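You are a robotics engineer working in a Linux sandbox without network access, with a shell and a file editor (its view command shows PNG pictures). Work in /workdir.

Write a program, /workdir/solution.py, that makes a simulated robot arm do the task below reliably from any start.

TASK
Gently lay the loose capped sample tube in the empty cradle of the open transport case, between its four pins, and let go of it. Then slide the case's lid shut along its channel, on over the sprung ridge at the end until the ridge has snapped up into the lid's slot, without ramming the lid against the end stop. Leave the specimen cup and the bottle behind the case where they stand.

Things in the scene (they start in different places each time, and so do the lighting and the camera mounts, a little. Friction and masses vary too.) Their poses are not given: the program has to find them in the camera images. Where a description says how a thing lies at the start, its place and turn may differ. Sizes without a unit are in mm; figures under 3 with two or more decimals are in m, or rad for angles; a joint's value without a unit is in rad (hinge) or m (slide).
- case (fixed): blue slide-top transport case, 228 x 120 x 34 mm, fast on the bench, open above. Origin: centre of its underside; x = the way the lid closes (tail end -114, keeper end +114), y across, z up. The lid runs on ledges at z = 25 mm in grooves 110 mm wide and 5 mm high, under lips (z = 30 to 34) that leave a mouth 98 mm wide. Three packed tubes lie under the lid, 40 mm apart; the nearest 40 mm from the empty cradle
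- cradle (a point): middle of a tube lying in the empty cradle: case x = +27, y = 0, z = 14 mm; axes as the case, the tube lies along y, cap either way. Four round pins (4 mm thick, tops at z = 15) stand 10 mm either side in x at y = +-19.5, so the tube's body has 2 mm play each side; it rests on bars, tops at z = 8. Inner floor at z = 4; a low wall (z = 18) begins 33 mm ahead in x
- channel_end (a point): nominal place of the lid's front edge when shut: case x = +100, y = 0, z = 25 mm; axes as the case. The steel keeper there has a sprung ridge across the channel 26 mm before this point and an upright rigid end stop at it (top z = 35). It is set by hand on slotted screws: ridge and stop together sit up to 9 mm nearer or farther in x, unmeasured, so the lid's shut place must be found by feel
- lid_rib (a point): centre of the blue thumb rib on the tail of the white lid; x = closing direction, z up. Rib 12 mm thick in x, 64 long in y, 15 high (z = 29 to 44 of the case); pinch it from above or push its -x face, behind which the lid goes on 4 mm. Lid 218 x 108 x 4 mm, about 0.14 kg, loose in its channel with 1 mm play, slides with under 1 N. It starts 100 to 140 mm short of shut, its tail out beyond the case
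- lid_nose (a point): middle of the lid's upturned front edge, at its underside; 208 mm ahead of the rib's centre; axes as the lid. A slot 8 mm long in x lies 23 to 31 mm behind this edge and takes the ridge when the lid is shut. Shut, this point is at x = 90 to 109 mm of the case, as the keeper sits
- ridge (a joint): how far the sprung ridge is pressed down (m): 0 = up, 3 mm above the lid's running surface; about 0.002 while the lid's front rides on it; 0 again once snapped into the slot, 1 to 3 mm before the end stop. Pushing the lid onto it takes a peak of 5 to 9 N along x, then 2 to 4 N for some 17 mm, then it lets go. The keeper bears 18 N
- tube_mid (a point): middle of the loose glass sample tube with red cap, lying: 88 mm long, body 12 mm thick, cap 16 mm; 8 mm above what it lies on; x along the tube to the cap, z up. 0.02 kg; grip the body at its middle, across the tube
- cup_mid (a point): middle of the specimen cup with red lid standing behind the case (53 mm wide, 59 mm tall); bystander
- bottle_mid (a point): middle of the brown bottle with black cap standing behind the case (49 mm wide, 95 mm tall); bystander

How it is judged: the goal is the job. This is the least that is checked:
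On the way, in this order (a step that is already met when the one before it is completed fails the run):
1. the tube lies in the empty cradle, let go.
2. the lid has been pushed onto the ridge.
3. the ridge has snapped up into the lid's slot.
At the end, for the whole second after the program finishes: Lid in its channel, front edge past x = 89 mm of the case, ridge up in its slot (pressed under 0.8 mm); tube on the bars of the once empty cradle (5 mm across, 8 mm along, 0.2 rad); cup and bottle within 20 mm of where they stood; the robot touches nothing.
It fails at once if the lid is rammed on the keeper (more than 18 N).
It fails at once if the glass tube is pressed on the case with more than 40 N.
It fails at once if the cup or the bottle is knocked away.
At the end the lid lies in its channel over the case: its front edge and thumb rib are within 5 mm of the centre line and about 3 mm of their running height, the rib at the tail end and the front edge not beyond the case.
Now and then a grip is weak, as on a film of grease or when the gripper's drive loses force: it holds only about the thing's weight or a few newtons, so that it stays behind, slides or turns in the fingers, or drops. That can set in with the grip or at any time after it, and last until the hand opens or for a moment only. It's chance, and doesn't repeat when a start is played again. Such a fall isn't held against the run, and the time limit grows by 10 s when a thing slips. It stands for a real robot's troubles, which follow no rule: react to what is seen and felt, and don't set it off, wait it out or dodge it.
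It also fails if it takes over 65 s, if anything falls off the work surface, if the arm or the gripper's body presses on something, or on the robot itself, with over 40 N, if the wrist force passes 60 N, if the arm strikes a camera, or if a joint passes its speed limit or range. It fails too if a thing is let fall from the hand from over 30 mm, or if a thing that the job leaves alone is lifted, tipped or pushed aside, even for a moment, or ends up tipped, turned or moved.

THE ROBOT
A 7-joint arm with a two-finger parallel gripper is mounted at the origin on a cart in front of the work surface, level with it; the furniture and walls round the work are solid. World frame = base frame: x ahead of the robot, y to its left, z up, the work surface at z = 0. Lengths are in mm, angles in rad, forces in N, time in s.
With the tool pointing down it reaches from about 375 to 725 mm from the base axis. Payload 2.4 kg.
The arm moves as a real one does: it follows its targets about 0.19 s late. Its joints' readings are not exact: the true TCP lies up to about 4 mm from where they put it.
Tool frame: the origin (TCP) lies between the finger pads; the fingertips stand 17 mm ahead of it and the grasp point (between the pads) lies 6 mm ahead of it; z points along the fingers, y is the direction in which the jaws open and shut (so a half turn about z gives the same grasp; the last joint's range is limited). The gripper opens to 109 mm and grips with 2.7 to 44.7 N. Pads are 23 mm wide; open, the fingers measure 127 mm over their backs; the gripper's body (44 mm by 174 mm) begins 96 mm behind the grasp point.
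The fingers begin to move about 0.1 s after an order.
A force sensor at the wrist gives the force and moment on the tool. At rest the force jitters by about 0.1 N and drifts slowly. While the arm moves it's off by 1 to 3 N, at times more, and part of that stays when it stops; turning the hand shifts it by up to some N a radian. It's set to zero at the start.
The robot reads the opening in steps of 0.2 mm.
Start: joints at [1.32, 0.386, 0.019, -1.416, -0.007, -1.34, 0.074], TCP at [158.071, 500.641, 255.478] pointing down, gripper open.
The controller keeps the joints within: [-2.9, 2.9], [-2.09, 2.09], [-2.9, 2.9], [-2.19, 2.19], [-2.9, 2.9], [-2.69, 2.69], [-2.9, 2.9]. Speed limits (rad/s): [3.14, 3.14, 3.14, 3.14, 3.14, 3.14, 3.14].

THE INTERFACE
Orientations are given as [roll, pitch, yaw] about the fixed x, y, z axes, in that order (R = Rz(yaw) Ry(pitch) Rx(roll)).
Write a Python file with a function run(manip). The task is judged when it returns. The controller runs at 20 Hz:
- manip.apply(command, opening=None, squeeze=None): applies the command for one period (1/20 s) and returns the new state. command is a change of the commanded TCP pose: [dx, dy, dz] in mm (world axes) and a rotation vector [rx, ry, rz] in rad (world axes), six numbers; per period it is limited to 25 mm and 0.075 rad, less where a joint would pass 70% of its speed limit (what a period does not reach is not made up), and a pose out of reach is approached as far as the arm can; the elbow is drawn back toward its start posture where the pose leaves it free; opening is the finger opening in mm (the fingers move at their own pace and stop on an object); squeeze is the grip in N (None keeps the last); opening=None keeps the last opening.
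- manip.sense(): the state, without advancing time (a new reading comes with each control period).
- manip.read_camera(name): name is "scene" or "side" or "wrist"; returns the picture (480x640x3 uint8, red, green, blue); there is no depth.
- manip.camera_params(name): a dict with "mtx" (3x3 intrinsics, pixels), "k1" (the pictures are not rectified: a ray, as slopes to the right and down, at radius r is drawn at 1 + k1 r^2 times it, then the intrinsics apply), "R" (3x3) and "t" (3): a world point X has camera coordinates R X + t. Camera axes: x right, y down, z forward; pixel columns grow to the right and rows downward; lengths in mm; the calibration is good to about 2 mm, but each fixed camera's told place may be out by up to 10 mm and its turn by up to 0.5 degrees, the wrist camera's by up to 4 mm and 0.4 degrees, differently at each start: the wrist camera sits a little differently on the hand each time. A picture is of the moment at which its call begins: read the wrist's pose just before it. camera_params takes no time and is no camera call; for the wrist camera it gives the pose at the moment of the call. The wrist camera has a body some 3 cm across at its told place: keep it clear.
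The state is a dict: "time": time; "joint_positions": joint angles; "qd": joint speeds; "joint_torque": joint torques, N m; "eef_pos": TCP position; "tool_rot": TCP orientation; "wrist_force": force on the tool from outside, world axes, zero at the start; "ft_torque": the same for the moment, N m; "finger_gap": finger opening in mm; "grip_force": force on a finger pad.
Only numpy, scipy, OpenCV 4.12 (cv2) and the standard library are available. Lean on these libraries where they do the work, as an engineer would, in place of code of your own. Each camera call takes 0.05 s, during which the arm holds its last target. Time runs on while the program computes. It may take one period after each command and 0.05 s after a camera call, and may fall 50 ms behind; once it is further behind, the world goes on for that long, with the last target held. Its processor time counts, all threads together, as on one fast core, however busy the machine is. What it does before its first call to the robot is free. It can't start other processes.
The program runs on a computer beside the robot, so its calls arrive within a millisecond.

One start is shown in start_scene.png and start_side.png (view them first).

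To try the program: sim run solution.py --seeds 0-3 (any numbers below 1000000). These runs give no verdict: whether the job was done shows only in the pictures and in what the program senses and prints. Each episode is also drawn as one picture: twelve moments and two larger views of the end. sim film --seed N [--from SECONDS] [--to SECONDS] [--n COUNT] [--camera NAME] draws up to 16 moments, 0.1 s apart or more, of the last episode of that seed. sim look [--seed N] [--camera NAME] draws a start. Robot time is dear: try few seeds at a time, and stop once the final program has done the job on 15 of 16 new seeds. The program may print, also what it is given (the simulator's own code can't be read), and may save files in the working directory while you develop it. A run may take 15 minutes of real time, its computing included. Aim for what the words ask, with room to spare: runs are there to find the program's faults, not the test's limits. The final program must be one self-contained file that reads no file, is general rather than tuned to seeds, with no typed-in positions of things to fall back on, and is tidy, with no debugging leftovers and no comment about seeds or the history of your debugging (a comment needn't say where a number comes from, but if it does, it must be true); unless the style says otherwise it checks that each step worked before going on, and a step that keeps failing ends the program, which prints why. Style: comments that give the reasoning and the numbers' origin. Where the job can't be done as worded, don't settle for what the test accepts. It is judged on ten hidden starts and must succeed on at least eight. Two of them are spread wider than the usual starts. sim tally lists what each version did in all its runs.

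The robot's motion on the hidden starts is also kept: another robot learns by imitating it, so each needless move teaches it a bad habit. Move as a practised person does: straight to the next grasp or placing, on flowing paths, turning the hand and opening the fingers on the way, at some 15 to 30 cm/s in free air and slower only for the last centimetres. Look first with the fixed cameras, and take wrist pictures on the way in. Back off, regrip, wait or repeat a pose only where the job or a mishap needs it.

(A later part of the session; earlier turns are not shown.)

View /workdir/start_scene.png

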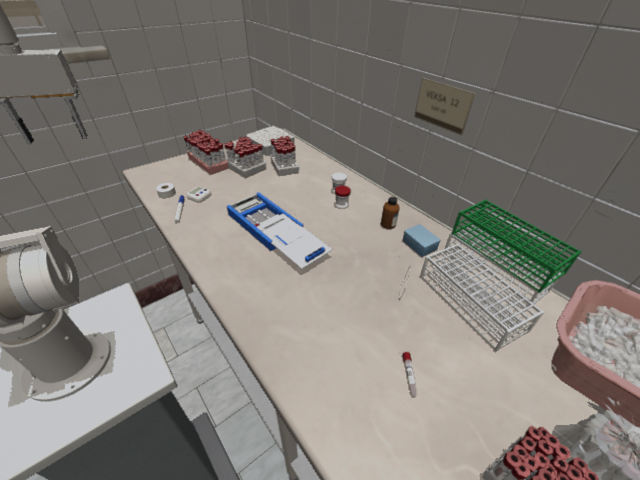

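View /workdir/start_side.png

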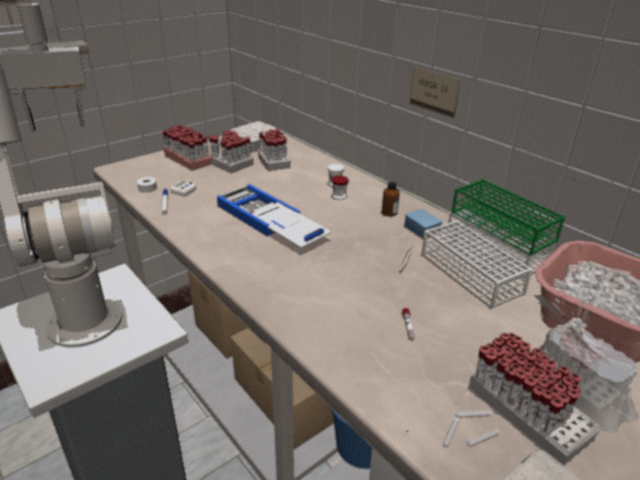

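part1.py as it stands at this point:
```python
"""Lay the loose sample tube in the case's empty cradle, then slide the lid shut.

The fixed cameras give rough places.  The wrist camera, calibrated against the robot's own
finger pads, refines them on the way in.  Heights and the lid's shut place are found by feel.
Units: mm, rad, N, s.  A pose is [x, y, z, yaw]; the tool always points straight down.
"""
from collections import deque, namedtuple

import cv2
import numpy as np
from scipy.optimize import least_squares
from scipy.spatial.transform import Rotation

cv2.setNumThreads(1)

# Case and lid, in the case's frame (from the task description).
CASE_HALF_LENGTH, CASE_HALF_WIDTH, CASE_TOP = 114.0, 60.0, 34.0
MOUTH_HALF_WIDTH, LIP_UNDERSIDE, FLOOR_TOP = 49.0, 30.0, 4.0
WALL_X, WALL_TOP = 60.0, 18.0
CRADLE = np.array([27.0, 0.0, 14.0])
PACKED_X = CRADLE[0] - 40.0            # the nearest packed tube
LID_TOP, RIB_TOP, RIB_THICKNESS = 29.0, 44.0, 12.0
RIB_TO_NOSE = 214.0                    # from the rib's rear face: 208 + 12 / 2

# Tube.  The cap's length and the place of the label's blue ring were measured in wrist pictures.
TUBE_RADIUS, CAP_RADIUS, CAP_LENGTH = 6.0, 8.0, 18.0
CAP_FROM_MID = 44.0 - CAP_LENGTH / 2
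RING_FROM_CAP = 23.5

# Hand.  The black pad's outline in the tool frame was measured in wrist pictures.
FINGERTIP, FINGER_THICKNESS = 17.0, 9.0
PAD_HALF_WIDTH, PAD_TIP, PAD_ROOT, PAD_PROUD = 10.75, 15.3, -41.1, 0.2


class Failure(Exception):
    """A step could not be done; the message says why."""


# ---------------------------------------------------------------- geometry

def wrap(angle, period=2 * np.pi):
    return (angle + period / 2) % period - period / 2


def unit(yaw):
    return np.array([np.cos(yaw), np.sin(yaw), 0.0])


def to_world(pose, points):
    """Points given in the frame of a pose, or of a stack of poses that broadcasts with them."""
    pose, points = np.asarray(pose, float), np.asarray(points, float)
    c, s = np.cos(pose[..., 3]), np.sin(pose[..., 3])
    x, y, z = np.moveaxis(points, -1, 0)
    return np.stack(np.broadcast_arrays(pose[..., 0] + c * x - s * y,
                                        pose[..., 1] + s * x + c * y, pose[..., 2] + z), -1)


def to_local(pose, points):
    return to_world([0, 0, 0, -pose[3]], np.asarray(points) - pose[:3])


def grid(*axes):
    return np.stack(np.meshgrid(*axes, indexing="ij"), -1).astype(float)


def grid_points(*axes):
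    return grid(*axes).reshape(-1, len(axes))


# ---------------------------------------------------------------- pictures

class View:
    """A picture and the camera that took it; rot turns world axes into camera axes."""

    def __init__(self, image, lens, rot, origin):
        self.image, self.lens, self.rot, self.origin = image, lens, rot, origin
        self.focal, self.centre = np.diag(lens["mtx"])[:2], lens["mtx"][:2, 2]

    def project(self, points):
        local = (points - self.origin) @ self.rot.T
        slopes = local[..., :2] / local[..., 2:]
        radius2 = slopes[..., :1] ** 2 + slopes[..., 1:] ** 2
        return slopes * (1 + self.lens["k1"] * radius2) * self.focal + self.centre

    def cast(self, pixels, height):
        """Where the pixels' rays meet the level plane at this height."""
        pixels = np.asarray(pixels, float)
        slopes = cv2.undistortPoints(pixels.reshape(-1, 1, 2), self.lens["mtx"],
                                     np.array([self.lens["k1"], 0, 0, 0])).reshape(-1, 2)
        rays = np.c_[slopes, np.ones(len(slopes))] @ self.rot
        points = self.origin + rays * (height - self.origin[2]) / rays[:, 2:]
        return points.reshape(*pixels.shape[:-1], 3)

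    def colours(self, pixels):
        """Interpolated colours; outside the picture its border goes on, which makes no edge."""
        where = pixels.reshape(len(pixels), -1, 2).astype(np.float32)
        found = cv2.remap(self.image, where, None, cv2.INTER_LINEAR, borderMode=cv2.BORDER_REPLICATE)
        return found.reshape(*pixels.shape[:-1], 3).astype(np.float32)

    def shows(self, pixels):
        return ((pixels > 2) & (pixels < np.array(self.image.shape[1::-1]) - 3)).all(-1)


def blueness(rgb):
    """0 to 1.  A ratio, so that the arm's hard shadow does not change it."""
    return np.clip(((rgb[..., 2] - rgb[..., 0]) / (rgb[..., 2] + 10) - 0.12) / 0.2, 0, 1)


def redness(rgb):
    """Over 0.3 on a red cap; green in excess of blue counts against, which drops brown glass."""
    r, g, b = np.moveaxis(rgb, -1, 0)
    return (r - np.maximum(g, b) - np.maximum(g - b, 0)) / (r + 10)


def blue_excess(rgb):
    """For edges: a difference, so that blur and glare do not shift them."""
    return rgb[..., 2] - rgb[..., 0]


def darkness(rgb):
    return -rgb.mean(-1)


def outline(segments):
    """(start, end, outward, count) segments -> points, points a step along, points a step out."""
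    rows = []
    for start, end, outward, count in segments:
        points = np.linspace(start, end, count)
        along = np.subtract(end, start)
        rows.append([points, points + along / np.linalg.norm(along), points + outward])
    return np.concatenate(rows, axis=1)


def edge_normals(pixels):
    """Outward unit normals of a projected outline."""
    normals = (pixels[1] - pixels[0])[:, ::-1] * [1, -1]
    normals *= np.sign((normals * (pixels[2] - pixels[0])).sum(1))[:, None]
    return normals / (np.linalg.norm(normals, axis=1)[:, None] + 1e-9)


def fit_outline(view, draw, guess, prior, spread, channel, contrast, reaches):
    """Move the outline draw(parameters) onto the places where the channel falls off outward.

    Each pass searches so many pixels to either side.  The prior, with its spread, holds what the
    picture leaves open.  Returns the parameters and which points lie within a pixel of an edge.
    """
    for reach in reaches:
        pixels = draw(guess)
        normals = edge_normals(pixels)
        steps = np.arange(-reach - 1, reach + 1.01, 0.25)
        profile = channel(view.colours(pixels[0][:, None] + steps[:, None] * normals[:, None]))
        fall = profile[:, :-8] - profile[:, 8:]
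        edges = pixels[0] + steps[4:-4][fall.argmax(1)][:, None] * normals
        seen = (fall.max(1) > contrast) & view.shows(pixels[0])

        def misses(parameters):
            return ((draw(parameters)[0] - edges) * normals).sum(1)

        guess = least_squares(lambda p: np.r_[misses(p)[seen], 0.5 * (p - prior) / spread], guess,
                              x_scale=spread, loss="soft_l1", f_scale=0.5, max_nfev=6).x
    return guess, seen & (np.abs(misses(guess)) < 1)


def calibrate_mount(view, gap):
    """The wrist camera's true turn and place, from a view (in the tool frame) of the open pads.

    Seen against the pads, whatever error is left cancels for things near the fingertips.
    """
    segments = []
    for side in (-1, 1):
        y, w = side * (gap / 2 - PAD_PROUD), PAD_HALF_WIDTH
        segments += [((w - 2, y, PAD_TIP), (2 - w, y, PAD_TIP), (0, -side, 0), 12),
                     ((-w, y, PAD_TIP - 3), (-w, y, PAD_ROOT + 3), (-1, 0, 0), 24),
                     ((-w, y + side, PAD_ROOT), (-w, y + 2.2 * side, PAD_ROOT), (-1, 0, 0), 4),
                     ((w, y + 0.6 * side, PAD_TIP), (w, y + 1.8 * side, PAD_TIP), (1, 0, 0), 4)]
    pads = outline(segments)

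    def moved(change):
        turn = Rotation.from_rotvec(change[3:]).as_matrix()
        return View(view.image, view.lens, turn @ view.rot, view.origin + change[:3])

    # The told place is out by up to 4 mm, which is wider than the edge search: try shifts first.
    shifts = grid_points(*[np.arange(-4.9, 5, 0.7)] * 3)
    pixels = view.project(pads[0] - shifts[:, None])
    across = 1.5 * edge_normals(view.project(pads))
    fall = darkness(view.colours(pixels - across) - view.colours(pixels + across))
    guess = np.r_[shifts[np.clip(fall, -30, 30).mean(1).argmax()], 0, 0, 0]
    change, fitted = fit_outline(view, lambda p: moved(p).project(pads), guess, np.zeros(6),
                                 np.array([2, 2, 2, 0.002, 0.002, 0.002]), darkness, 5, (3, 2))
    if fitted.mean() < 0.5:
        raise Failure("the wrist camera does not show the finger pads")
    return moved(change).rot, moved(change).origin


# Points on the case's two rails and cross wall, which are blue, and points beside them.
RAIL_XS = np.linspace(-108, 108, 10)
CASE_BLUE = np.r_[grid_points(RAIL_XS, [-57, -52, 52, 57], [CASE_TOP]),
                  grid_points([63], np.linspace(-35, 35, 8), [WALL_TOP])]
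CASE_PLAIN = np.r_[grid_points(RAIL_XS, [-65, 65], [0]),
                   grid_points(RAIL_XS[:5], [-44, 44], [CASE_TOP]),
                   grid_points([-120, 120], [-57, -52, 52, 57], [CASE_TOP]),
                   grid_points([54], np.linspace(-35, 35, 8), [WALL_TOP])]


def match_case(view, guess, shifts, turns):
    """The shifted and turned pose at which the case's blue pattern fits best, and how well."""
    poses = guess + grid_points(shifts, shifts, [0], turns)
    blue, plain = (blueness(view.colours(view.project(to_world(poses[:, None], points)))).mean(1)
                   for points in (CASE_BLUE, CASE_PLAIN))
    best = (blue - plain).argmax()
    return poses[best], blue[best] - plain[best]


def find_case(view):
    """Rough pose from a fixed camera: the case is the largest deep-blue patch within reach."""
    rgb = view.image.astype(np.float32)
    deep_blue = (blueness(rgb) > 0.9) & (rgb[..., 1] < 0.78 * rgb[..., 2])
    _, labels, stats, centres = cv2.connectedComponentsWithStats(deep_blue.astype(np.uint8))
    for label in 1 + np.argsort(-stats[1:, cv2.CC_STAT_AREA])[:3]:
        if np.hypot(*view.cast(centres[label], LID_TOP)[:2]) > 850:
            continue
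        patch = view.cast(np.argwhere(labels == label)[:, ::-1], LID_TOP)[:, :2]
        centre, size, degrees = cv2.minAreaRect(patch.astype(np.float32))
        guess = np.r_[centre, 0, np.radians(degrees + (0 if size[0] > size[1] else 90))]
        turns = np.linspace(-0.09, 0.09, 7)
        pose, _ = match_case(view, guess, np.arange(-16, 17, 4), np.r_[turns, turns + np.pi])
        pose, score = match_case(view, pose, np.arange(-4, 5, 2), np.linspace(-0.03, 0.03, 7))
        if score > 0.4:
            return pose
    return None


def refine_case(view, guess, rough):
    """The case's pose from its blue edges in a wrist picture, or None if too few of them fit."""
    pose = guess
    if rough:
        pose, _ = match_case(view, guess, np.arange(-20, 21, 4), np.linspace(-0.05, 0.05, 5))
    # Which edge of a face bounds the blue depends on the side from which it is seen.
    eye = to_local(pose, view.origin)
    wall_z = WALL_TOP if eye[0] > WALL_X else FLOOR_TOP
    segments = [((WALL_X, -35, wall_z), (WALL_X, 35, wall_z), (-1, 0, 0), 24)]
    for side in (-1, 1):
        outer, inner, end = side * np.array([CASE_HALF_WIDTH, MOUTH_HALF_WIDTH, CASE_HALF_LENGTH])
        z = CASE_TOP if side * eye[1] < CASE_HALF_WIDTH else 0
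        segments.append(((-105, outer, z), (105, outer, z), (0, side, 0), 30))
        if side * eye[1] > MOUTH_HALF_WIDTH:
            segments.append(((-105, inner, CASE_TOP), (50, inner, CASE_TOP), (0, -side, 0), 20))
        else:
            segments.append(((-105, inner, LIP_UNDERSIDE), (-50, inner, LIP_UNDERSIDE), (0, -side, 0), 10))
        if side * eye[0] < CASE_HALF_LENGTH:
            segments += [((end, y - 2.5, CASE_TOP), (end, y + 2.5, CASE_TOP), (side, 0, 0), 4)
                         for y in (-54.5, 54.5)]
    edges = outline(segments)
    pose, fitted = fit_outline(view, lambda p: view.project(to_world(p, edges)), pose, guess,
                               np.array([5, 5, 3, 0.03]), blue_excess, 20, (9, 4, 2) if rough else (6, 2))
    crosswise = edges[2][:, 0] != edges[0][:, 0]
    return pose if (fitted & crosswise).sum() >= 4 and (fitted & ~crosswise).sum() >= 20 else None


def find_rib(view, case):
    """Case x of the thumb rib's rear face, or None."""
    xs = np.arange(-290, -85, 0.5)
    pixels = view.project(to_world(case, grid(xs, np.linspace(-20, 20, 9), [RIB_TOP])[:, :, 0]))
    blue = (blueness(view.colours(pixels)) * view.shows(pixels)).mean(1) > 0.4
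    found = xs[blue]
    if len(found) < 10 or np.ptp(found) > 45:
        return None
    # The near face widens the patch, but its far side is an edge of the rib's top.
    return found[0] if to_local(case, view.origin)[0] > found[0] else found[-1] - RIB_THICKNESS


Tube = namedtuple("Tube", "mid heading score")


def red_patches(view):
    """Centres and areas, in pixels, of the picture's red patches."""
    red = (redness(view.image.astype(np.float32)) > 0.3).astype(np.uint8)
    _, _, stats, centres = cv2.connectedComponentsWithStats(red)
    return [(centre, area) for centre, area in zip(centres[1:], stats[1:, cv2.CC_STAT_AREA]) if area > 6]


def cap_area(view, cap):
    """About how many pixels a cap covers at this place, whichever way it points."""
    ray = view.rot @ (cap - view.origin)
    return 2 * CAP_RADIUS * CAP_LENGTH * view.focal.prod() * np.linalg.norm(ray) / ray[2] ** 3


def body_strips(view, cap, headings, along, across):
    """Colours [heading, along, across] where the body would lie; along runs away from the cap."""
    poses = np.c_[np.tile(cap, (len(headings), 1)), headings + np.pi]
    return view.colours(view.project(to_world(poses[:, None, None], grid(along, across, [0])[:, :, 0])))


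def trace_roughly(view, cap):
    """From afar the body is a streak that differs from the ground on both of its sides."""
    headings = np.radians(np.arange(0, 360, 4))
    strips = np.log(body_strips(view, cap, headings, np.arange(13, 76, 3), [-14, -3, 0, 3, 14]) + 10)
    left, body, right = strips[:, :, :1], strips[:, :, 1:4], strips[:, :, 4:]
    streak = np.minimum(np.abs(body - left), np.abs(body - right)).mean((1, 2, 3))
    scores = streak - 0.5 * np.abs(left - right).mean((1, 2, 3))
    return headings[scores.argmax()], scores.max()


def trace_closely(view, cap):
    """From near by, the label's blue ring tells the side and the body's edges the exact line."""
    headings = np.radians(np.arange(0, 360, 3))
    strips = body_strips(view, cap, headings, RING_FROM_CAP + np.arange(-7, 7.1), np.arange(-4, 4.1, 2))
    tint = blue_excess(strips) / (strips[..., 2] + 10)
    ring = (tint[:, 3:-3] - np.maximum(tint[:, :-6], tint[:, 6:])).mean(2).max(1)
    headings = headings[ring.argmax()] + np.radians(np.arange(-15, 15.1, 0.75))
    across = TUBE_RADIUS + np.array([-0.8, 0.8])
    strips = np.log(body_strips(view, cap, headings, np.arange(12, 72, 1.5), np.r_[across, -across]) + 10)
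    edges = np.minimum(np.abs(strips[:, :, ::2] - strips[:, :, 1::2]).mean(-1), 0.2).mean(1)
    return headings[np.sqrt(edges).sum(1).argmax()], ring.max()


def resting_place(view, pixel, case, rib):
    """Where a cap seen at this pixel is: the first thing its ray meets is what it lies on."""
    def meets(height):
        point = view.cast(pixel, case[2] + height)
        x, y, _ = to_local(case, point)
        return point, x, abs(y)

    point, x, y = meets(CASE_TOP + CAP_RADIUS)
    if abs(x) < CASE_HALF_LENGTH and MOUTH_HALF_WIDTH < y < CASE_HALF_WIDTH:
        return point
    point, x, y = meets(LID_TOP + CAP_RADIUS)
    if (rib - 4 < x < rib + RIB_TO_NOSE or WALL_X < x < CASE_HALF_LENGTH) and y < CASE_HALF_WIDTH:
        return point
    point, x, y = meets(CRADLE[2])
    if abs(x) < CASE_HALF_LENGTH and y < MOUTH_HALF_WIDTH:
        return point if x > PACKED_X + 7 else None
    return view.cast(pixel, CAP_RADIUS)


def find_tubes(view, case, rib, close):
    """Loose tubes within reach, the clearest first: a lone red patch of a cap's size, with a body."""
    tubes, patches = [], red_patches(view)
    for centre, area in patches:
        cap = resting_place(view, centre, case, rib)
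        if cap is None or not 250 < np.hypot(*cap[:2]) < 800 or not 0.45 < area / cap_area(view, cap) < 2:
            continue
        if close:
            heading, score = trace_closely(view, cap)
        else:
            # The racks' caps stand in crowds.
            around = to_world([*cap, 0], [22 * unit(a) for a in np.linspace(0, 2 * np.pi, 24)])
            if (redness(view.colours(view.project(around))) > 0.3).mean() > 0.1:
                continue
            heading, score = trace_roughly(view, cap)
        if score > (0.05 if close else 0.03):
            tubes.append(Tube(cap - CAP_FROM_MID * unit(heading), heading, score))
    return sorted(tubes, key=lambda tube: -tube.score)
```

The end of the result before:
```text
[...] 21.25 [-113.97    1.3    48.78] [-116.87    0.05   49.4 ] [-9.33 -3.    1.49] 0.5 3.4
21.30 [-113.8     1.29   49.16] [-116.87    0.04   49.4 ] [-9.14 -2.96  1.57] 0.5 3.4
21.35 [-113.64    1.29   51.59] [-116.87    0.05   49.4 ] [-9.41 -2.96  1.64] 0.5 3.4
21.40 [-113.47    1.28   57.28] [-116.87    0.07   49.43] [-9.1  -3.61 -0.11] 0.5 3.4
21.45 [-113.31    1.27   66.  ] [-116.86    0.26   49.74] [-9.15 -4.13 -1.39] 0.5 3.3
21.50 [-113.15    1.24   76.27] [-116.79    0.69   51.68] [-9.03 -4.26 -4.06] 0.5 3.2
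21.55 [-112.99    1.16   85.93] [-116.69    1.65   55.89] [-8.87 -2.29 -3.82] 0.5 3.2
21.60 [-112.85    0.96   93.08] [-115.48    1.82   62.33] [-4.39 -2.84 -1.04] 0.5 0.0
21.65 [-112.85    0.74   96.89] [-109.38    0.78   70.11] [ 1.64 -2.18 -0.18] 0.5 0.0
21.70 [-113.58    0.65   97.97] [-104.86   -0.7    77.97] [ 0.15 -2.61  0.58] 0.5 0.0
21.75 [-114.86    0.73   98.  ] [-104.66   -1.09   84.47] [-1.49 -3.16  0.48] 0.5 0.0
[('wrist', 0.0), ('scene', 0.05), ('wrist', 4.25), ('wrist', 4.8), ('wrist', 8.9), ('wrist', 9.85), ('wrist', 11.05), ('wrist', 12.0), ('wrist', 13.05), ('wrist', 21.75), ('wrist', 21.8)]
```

```bash
cd /workdir; python3 - <<'E'
s=open('part1.py').read()
a=s.index("    # Which edge of a face bounds");b=s.index("    edges = outline(segments)\n    pose, fitted")
s=s[:a]+s[b:].replace("    edges = outline(segments)\n","    edges = case_outline(to_local(pose, view.origin))\n",1)
s=s.replace("def refine_case(",'''def case_outline(eye):
    """The edges that bound the case's blue, seen from this point in its frame."""
    def brow(edge, facing, eye_at, radius):
        """Where the line of sight grazes a rounded top edge: (its level coordinate, z)."""
        slant = np.arctan2(facing * (edge - eye_at), eye[2] - CASE_TOP)
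        return edge - facing * radius * (1 - np.cos(slant)), CASE_TOP - radius * (1 - np.sin(slant))

    wall_z = WALL_TOP if eye[0] > WALL_X else FLOOR_TOP
    segments = [((WALL_X, -35, wall_z), (WALL_X, 35, wall_z), (-1, 0, 0), 24)]
    for side in (-1, 1):
        outer, inner, end = side * np.array([CASE_HALF_WIDTH, MOUTH_HALF_WIDTH, CASE_HALF_LENGTH])
        y, z = brow(outer, side, eye[1], RAIL_ROUNDING) if side * eye[1] < CASE_HALF_WIDTH else (outer, FOOT)
        segments.append(((-105, y, z), (105, y, z), (0, side, 0), 30))
        if side * eye[1] > MOUTH_HALF_WIDTH:
            y, z = brow(inner, -side, eye[1], LIP_ROUNDING)
            segments.append(((-105, y, z), (50, y, z), (0, -side, 0), 20))
        else:
            segments.append(((-105, inner, LIP_UNDERSIDE), (-50, inner, LIP_UNDERSIDE), (0, -side, 0), 10))
        if side * eye[0] < CASE_HALF_LENGTH:
            x, z = brow(end, side, eye[0], END_ROUNDING)
            segments += [((x, y - 2.5, z), (x, y + 2.5, z), (side, 0, 0), 4) for y in (-54, 54)]
    return outline(segments)


def refine_case(''')
s=s.replace("CRADLE = np","RAIL_ROUNDING, LIP_ROUNDING, END_ROUNDING, FOOT = 2.0, 1.0, 1.0, 0.0\nCRADLE = np")
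open('part1.py','w').write(s)
E
cat > t2.py <<'E'
import part1 as P
from part1 import *
import pickle,sys
np.set_printoptions(suppress=True,precision=2,linewidth=200)
def wv(d,p):
    n,s,c,im=p;Rt=Rotation.from_euler('xyz',s['tool_rot']).as_matrix();rot,org=d['mount'];return View(im,c,rot@Rt.T,s['eef_pos']+Rt@org)
if __name__=='__main__':
  d=pickle.load(open('d/r0.pkl','rb'));log,p=pickle.load(open('d/p2.pkl','rb'))
  pics=[('wrist',)+x for x in p[1:4]]+d['pics'][4:]
  for rr in (0,1.5,2.5,3.5):
    P.RAIL_ROUNDING=rr;print('rr',rr)
    for q in pics:
        v=wv(d,q);c=refine_case(v,d['case'],False)
        if c is None: print(None);continue
        E=case_outline(to_local(c,v.origin));px=v.project(to_world(c,E));n=edge_normals(px);st=np.arange(-4,4.01,.25)
        pr=blue_excess(v.colours(px[0][:,None]+st[:,None]*n[:,None]));f=pr[:,:-8]-pr[:,8:];e=np.where((f.max(1)>20)&v.shows(px[0]),st[4:-4][f.argmax(1)],np.nan)
        key=np.round(np.where((E[2]-E[0])[:,0]!=0,E[0][:,0]*10,E[0][:,1]))
        print(q[1]['eef_pos'].round(),c[:3],round(np.degrees(c[3]),2),{int(k):float(np.nanmean(e[key==k]).round(1)) for k in np.unique(key) if np.isfinite(e[key==k]).sum()>2})
E
python3 t2.py
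```

```text
rr 0
[501. 100. 199.] [502.2   53.16  -2.12] 76.36 {-1139: 0.4, -60: -0.3, -49: -0.2, 49: -1.8, 60: -0.4, 600: -0.1, 1140: 0.0}
[514.  80. 110.] [502.19  54.13  -2.65] 76.43 {-60: -0.3, -49: -0.6, 49: -2.7, 60: -0.0, 600: -0.0, 1140: -0.3}
[514.  80.  65.] [502.28  54.7   -4.26] 76.59 {-60: -0.2, -49: -0.3, 60: -0.3, 600: 0.2, 1139: 0.6}
[524. -49.  80.] [500.89  55.22  -2.83] 76.42 {-60: -0.4, -49: -0.8, 49: -3.0, 60: 0.1, 600: 0.0}
[508.  82.  58.] [502.34  54.68  -3.83] 76.58 {-60: -0.3, -49: -0.3, 60: 0.1, 600: 0.1, 1139: 0.5}
[509.  81.  23.] [502.49  54.84  -3.25] 76.56 {-60: -0.2, -49: -0.5, 600: 0.1, 1139: 0.2}
[509.  81.  55.] [502.41  54.53  -2.7 ] 76.51 {-60: -0.2, -49: -0.6, 60: 0.1, 600: -0.1, 1139: -0.1}
None
None
[479. -48.  89.] [501.12  55.89  -3.02] 76.41 {-1140: 0.5, -60: -0.5, -49: -0.6, 49: -2.6, 60: -0.1}
rr 1.5
[501. 100. 199.] [502.13  53.24  -1.56] 76.36 {-1139: -0.1, -60: -0.2, -49: -0.4, 49: -1.5, 60: -0.2, 600: -0.0, 1140: -0.2}
[514.  80. 110.] [502.24  54.05  -1.55] 76.42 {-60: -0.3, -49: -0.7, 49: -2.1, 60: 0.1, 600: -0.1, 1140: -0.8}
[514.  80.  65.] [502.33  54.57  -3.39] 76.56 {-60: -0.2, -49: -0.4, 60: -0.2, 600: 0.0, 1139: 0.1}
[524. -49.  80.] [500.99  54.57  -1.46] 76.44 {-60: -0.5, -49: -1.0, 49: -1.9, 60: 0.1, 600: 0.0}
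[508.  82.  58.] [502.36  54.55  -2.88] 76.58 {-60: -0.3, -49: -0.5, 60: 0.4, 600: -0.0, 1139: -0.1}
[509.  81.  23.] [502.49  54.84  -3.25] 76.56 {-60: -0.2, -49: -0.5, 600: 0.1, 1139: 0.2}
[509.  81.  55.] [502.43  54.43  -1.49] 76.48 {-60: -0.2, -49: -0.9, 49: -2.5, 60: 0.0, 600: -0.3, 1139: -0.9}
None
[479. -47.  84.] [500.85  55.51  -2.8 ] 76.56 {-1140: -0.4, -60: -0.1, -49: -1.0, 49: -2.6, 60: 0.9}
[479. -48.  89.] [500.82  55.73  -2.76] 76.3 {-1140: -0.3, -60: 0.2, -49: -1.5, 49: -1.6, 60: 0.3}
rr 2.5
[501. 100. 199.] [502.12  53.27  -1.06] 76.37 {-1139: -0.3, -60: -0.1, -49: -0.5, 49: -1.2, 60: -0.1, 600: 0.0, 1140: -0.3}
[514.  80. 110.] [502.31  53.98  -0.65] 76.41 {-60: -0.3, -49: -0.7, 49: -1.5, 60: 0.0, 600: -0.1, 1140: -1.1}
[514.  80.  65.] [502.36  54.5   -2.91] 76.53 {-60: -0.2, -49: -0.5, 49: -3.0, 60: -0.2, 600: -0.1, 1139: -0.1}
[524. -49.  80.] [501.01  54.28  -0.77] 76.42 {-60: -0.5, -49: -1.2, 49: -1.1, 59: 0.2, 600: 0.0}
[508.  82.  58.] [502.37  54.45  -2.17] 76.59 {-60: -0.3, -49: -0.6, 49: -3.0, 60: 0.5, 600: -0.2, 1139: -0.4}
[509.  81.  23.] [502.49  54.84  -3.25] 76.56 {-60: -0.2, -49: -0.5, 600: 0.1, 1139: 0.2}
[509.  81.  55.] [502.41  54.55  -2.8 ] 76.54 {-60: -0.2, -49: -0.5, 60: 2.3, 600: -0.1, 1139: -0.1}
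None
[479. -47.  84.] [501.07  55.66  -1.54] 76.5 {-1140: -0.5, -60: -0.4, -49: -0.9, 49: -1.3, 60: 0.4}
[479. -48.  89.] [501.09  55.68  -1.64] 76.5 {-1140: -0.2, -60: -0.5, -49: -0.9, 49: -1.4, 60: 0.5}
rr 3.5
[501. 100. 199.] [502.1   53.29  -0.62] 76.38 {-1139: -0.8, -60: -0.1, -49: -0.6, 49: -1.0, 60: 0.1, 600: -0.0, 1140: -0.4}
[514.  80. 110.] [502.34  53.91   0.09] 76.42 {-60: -0.3, -49: -0.8, 49: -0.9, 60: 0.1, 600: -0.2, 1140: -1.6}
[514.  80.  65.] [502.37  54.36  -2.19] 76.5 {-60: -0.2, -49: -0.8, 49: -3.0, 59: -0.2, 600: -0.2, 1139: -0.3}
[524. -49.  80.] [500.95  54.22  -0.65] 76.48 {-60: -0.4, -49: -1.4, 49: -1.1, 59: 1.1, 600: -0.2}
[508.  82.  58.] [502.36  54.4   -1.39] 76.57 {-60: -0.2, -49: -0.9, 49: -2.6, 59: 0.4, 600: -0.3, 1139: -1.0}
[509.  81.  23.] [502.49  54.84  -3.25] 76.56 {-60: -0.2, -49: -0.5, 600: 0.1, 1139: 0.2}
[509.  81.  55.] [502.41  54.61  -3.11] 76.54 {-60: -0.3, -49: -0.5, 59: 2.4, 600: -0.0, 1139: -0.0}
None
[479. -47.  84.] [501.07  55.83  -1.31] 76.49 {-1140: -0.1, -60: -0.2, -49: -1.1, 49: -1.0, 59: 1.0}
[479. -48.  89.] [501.04  55.72  -1.27] 76.49 {-1140: -0.2, -60: -0.3, -49: -1.1, 49: -0.9, 59: 0.8}
```

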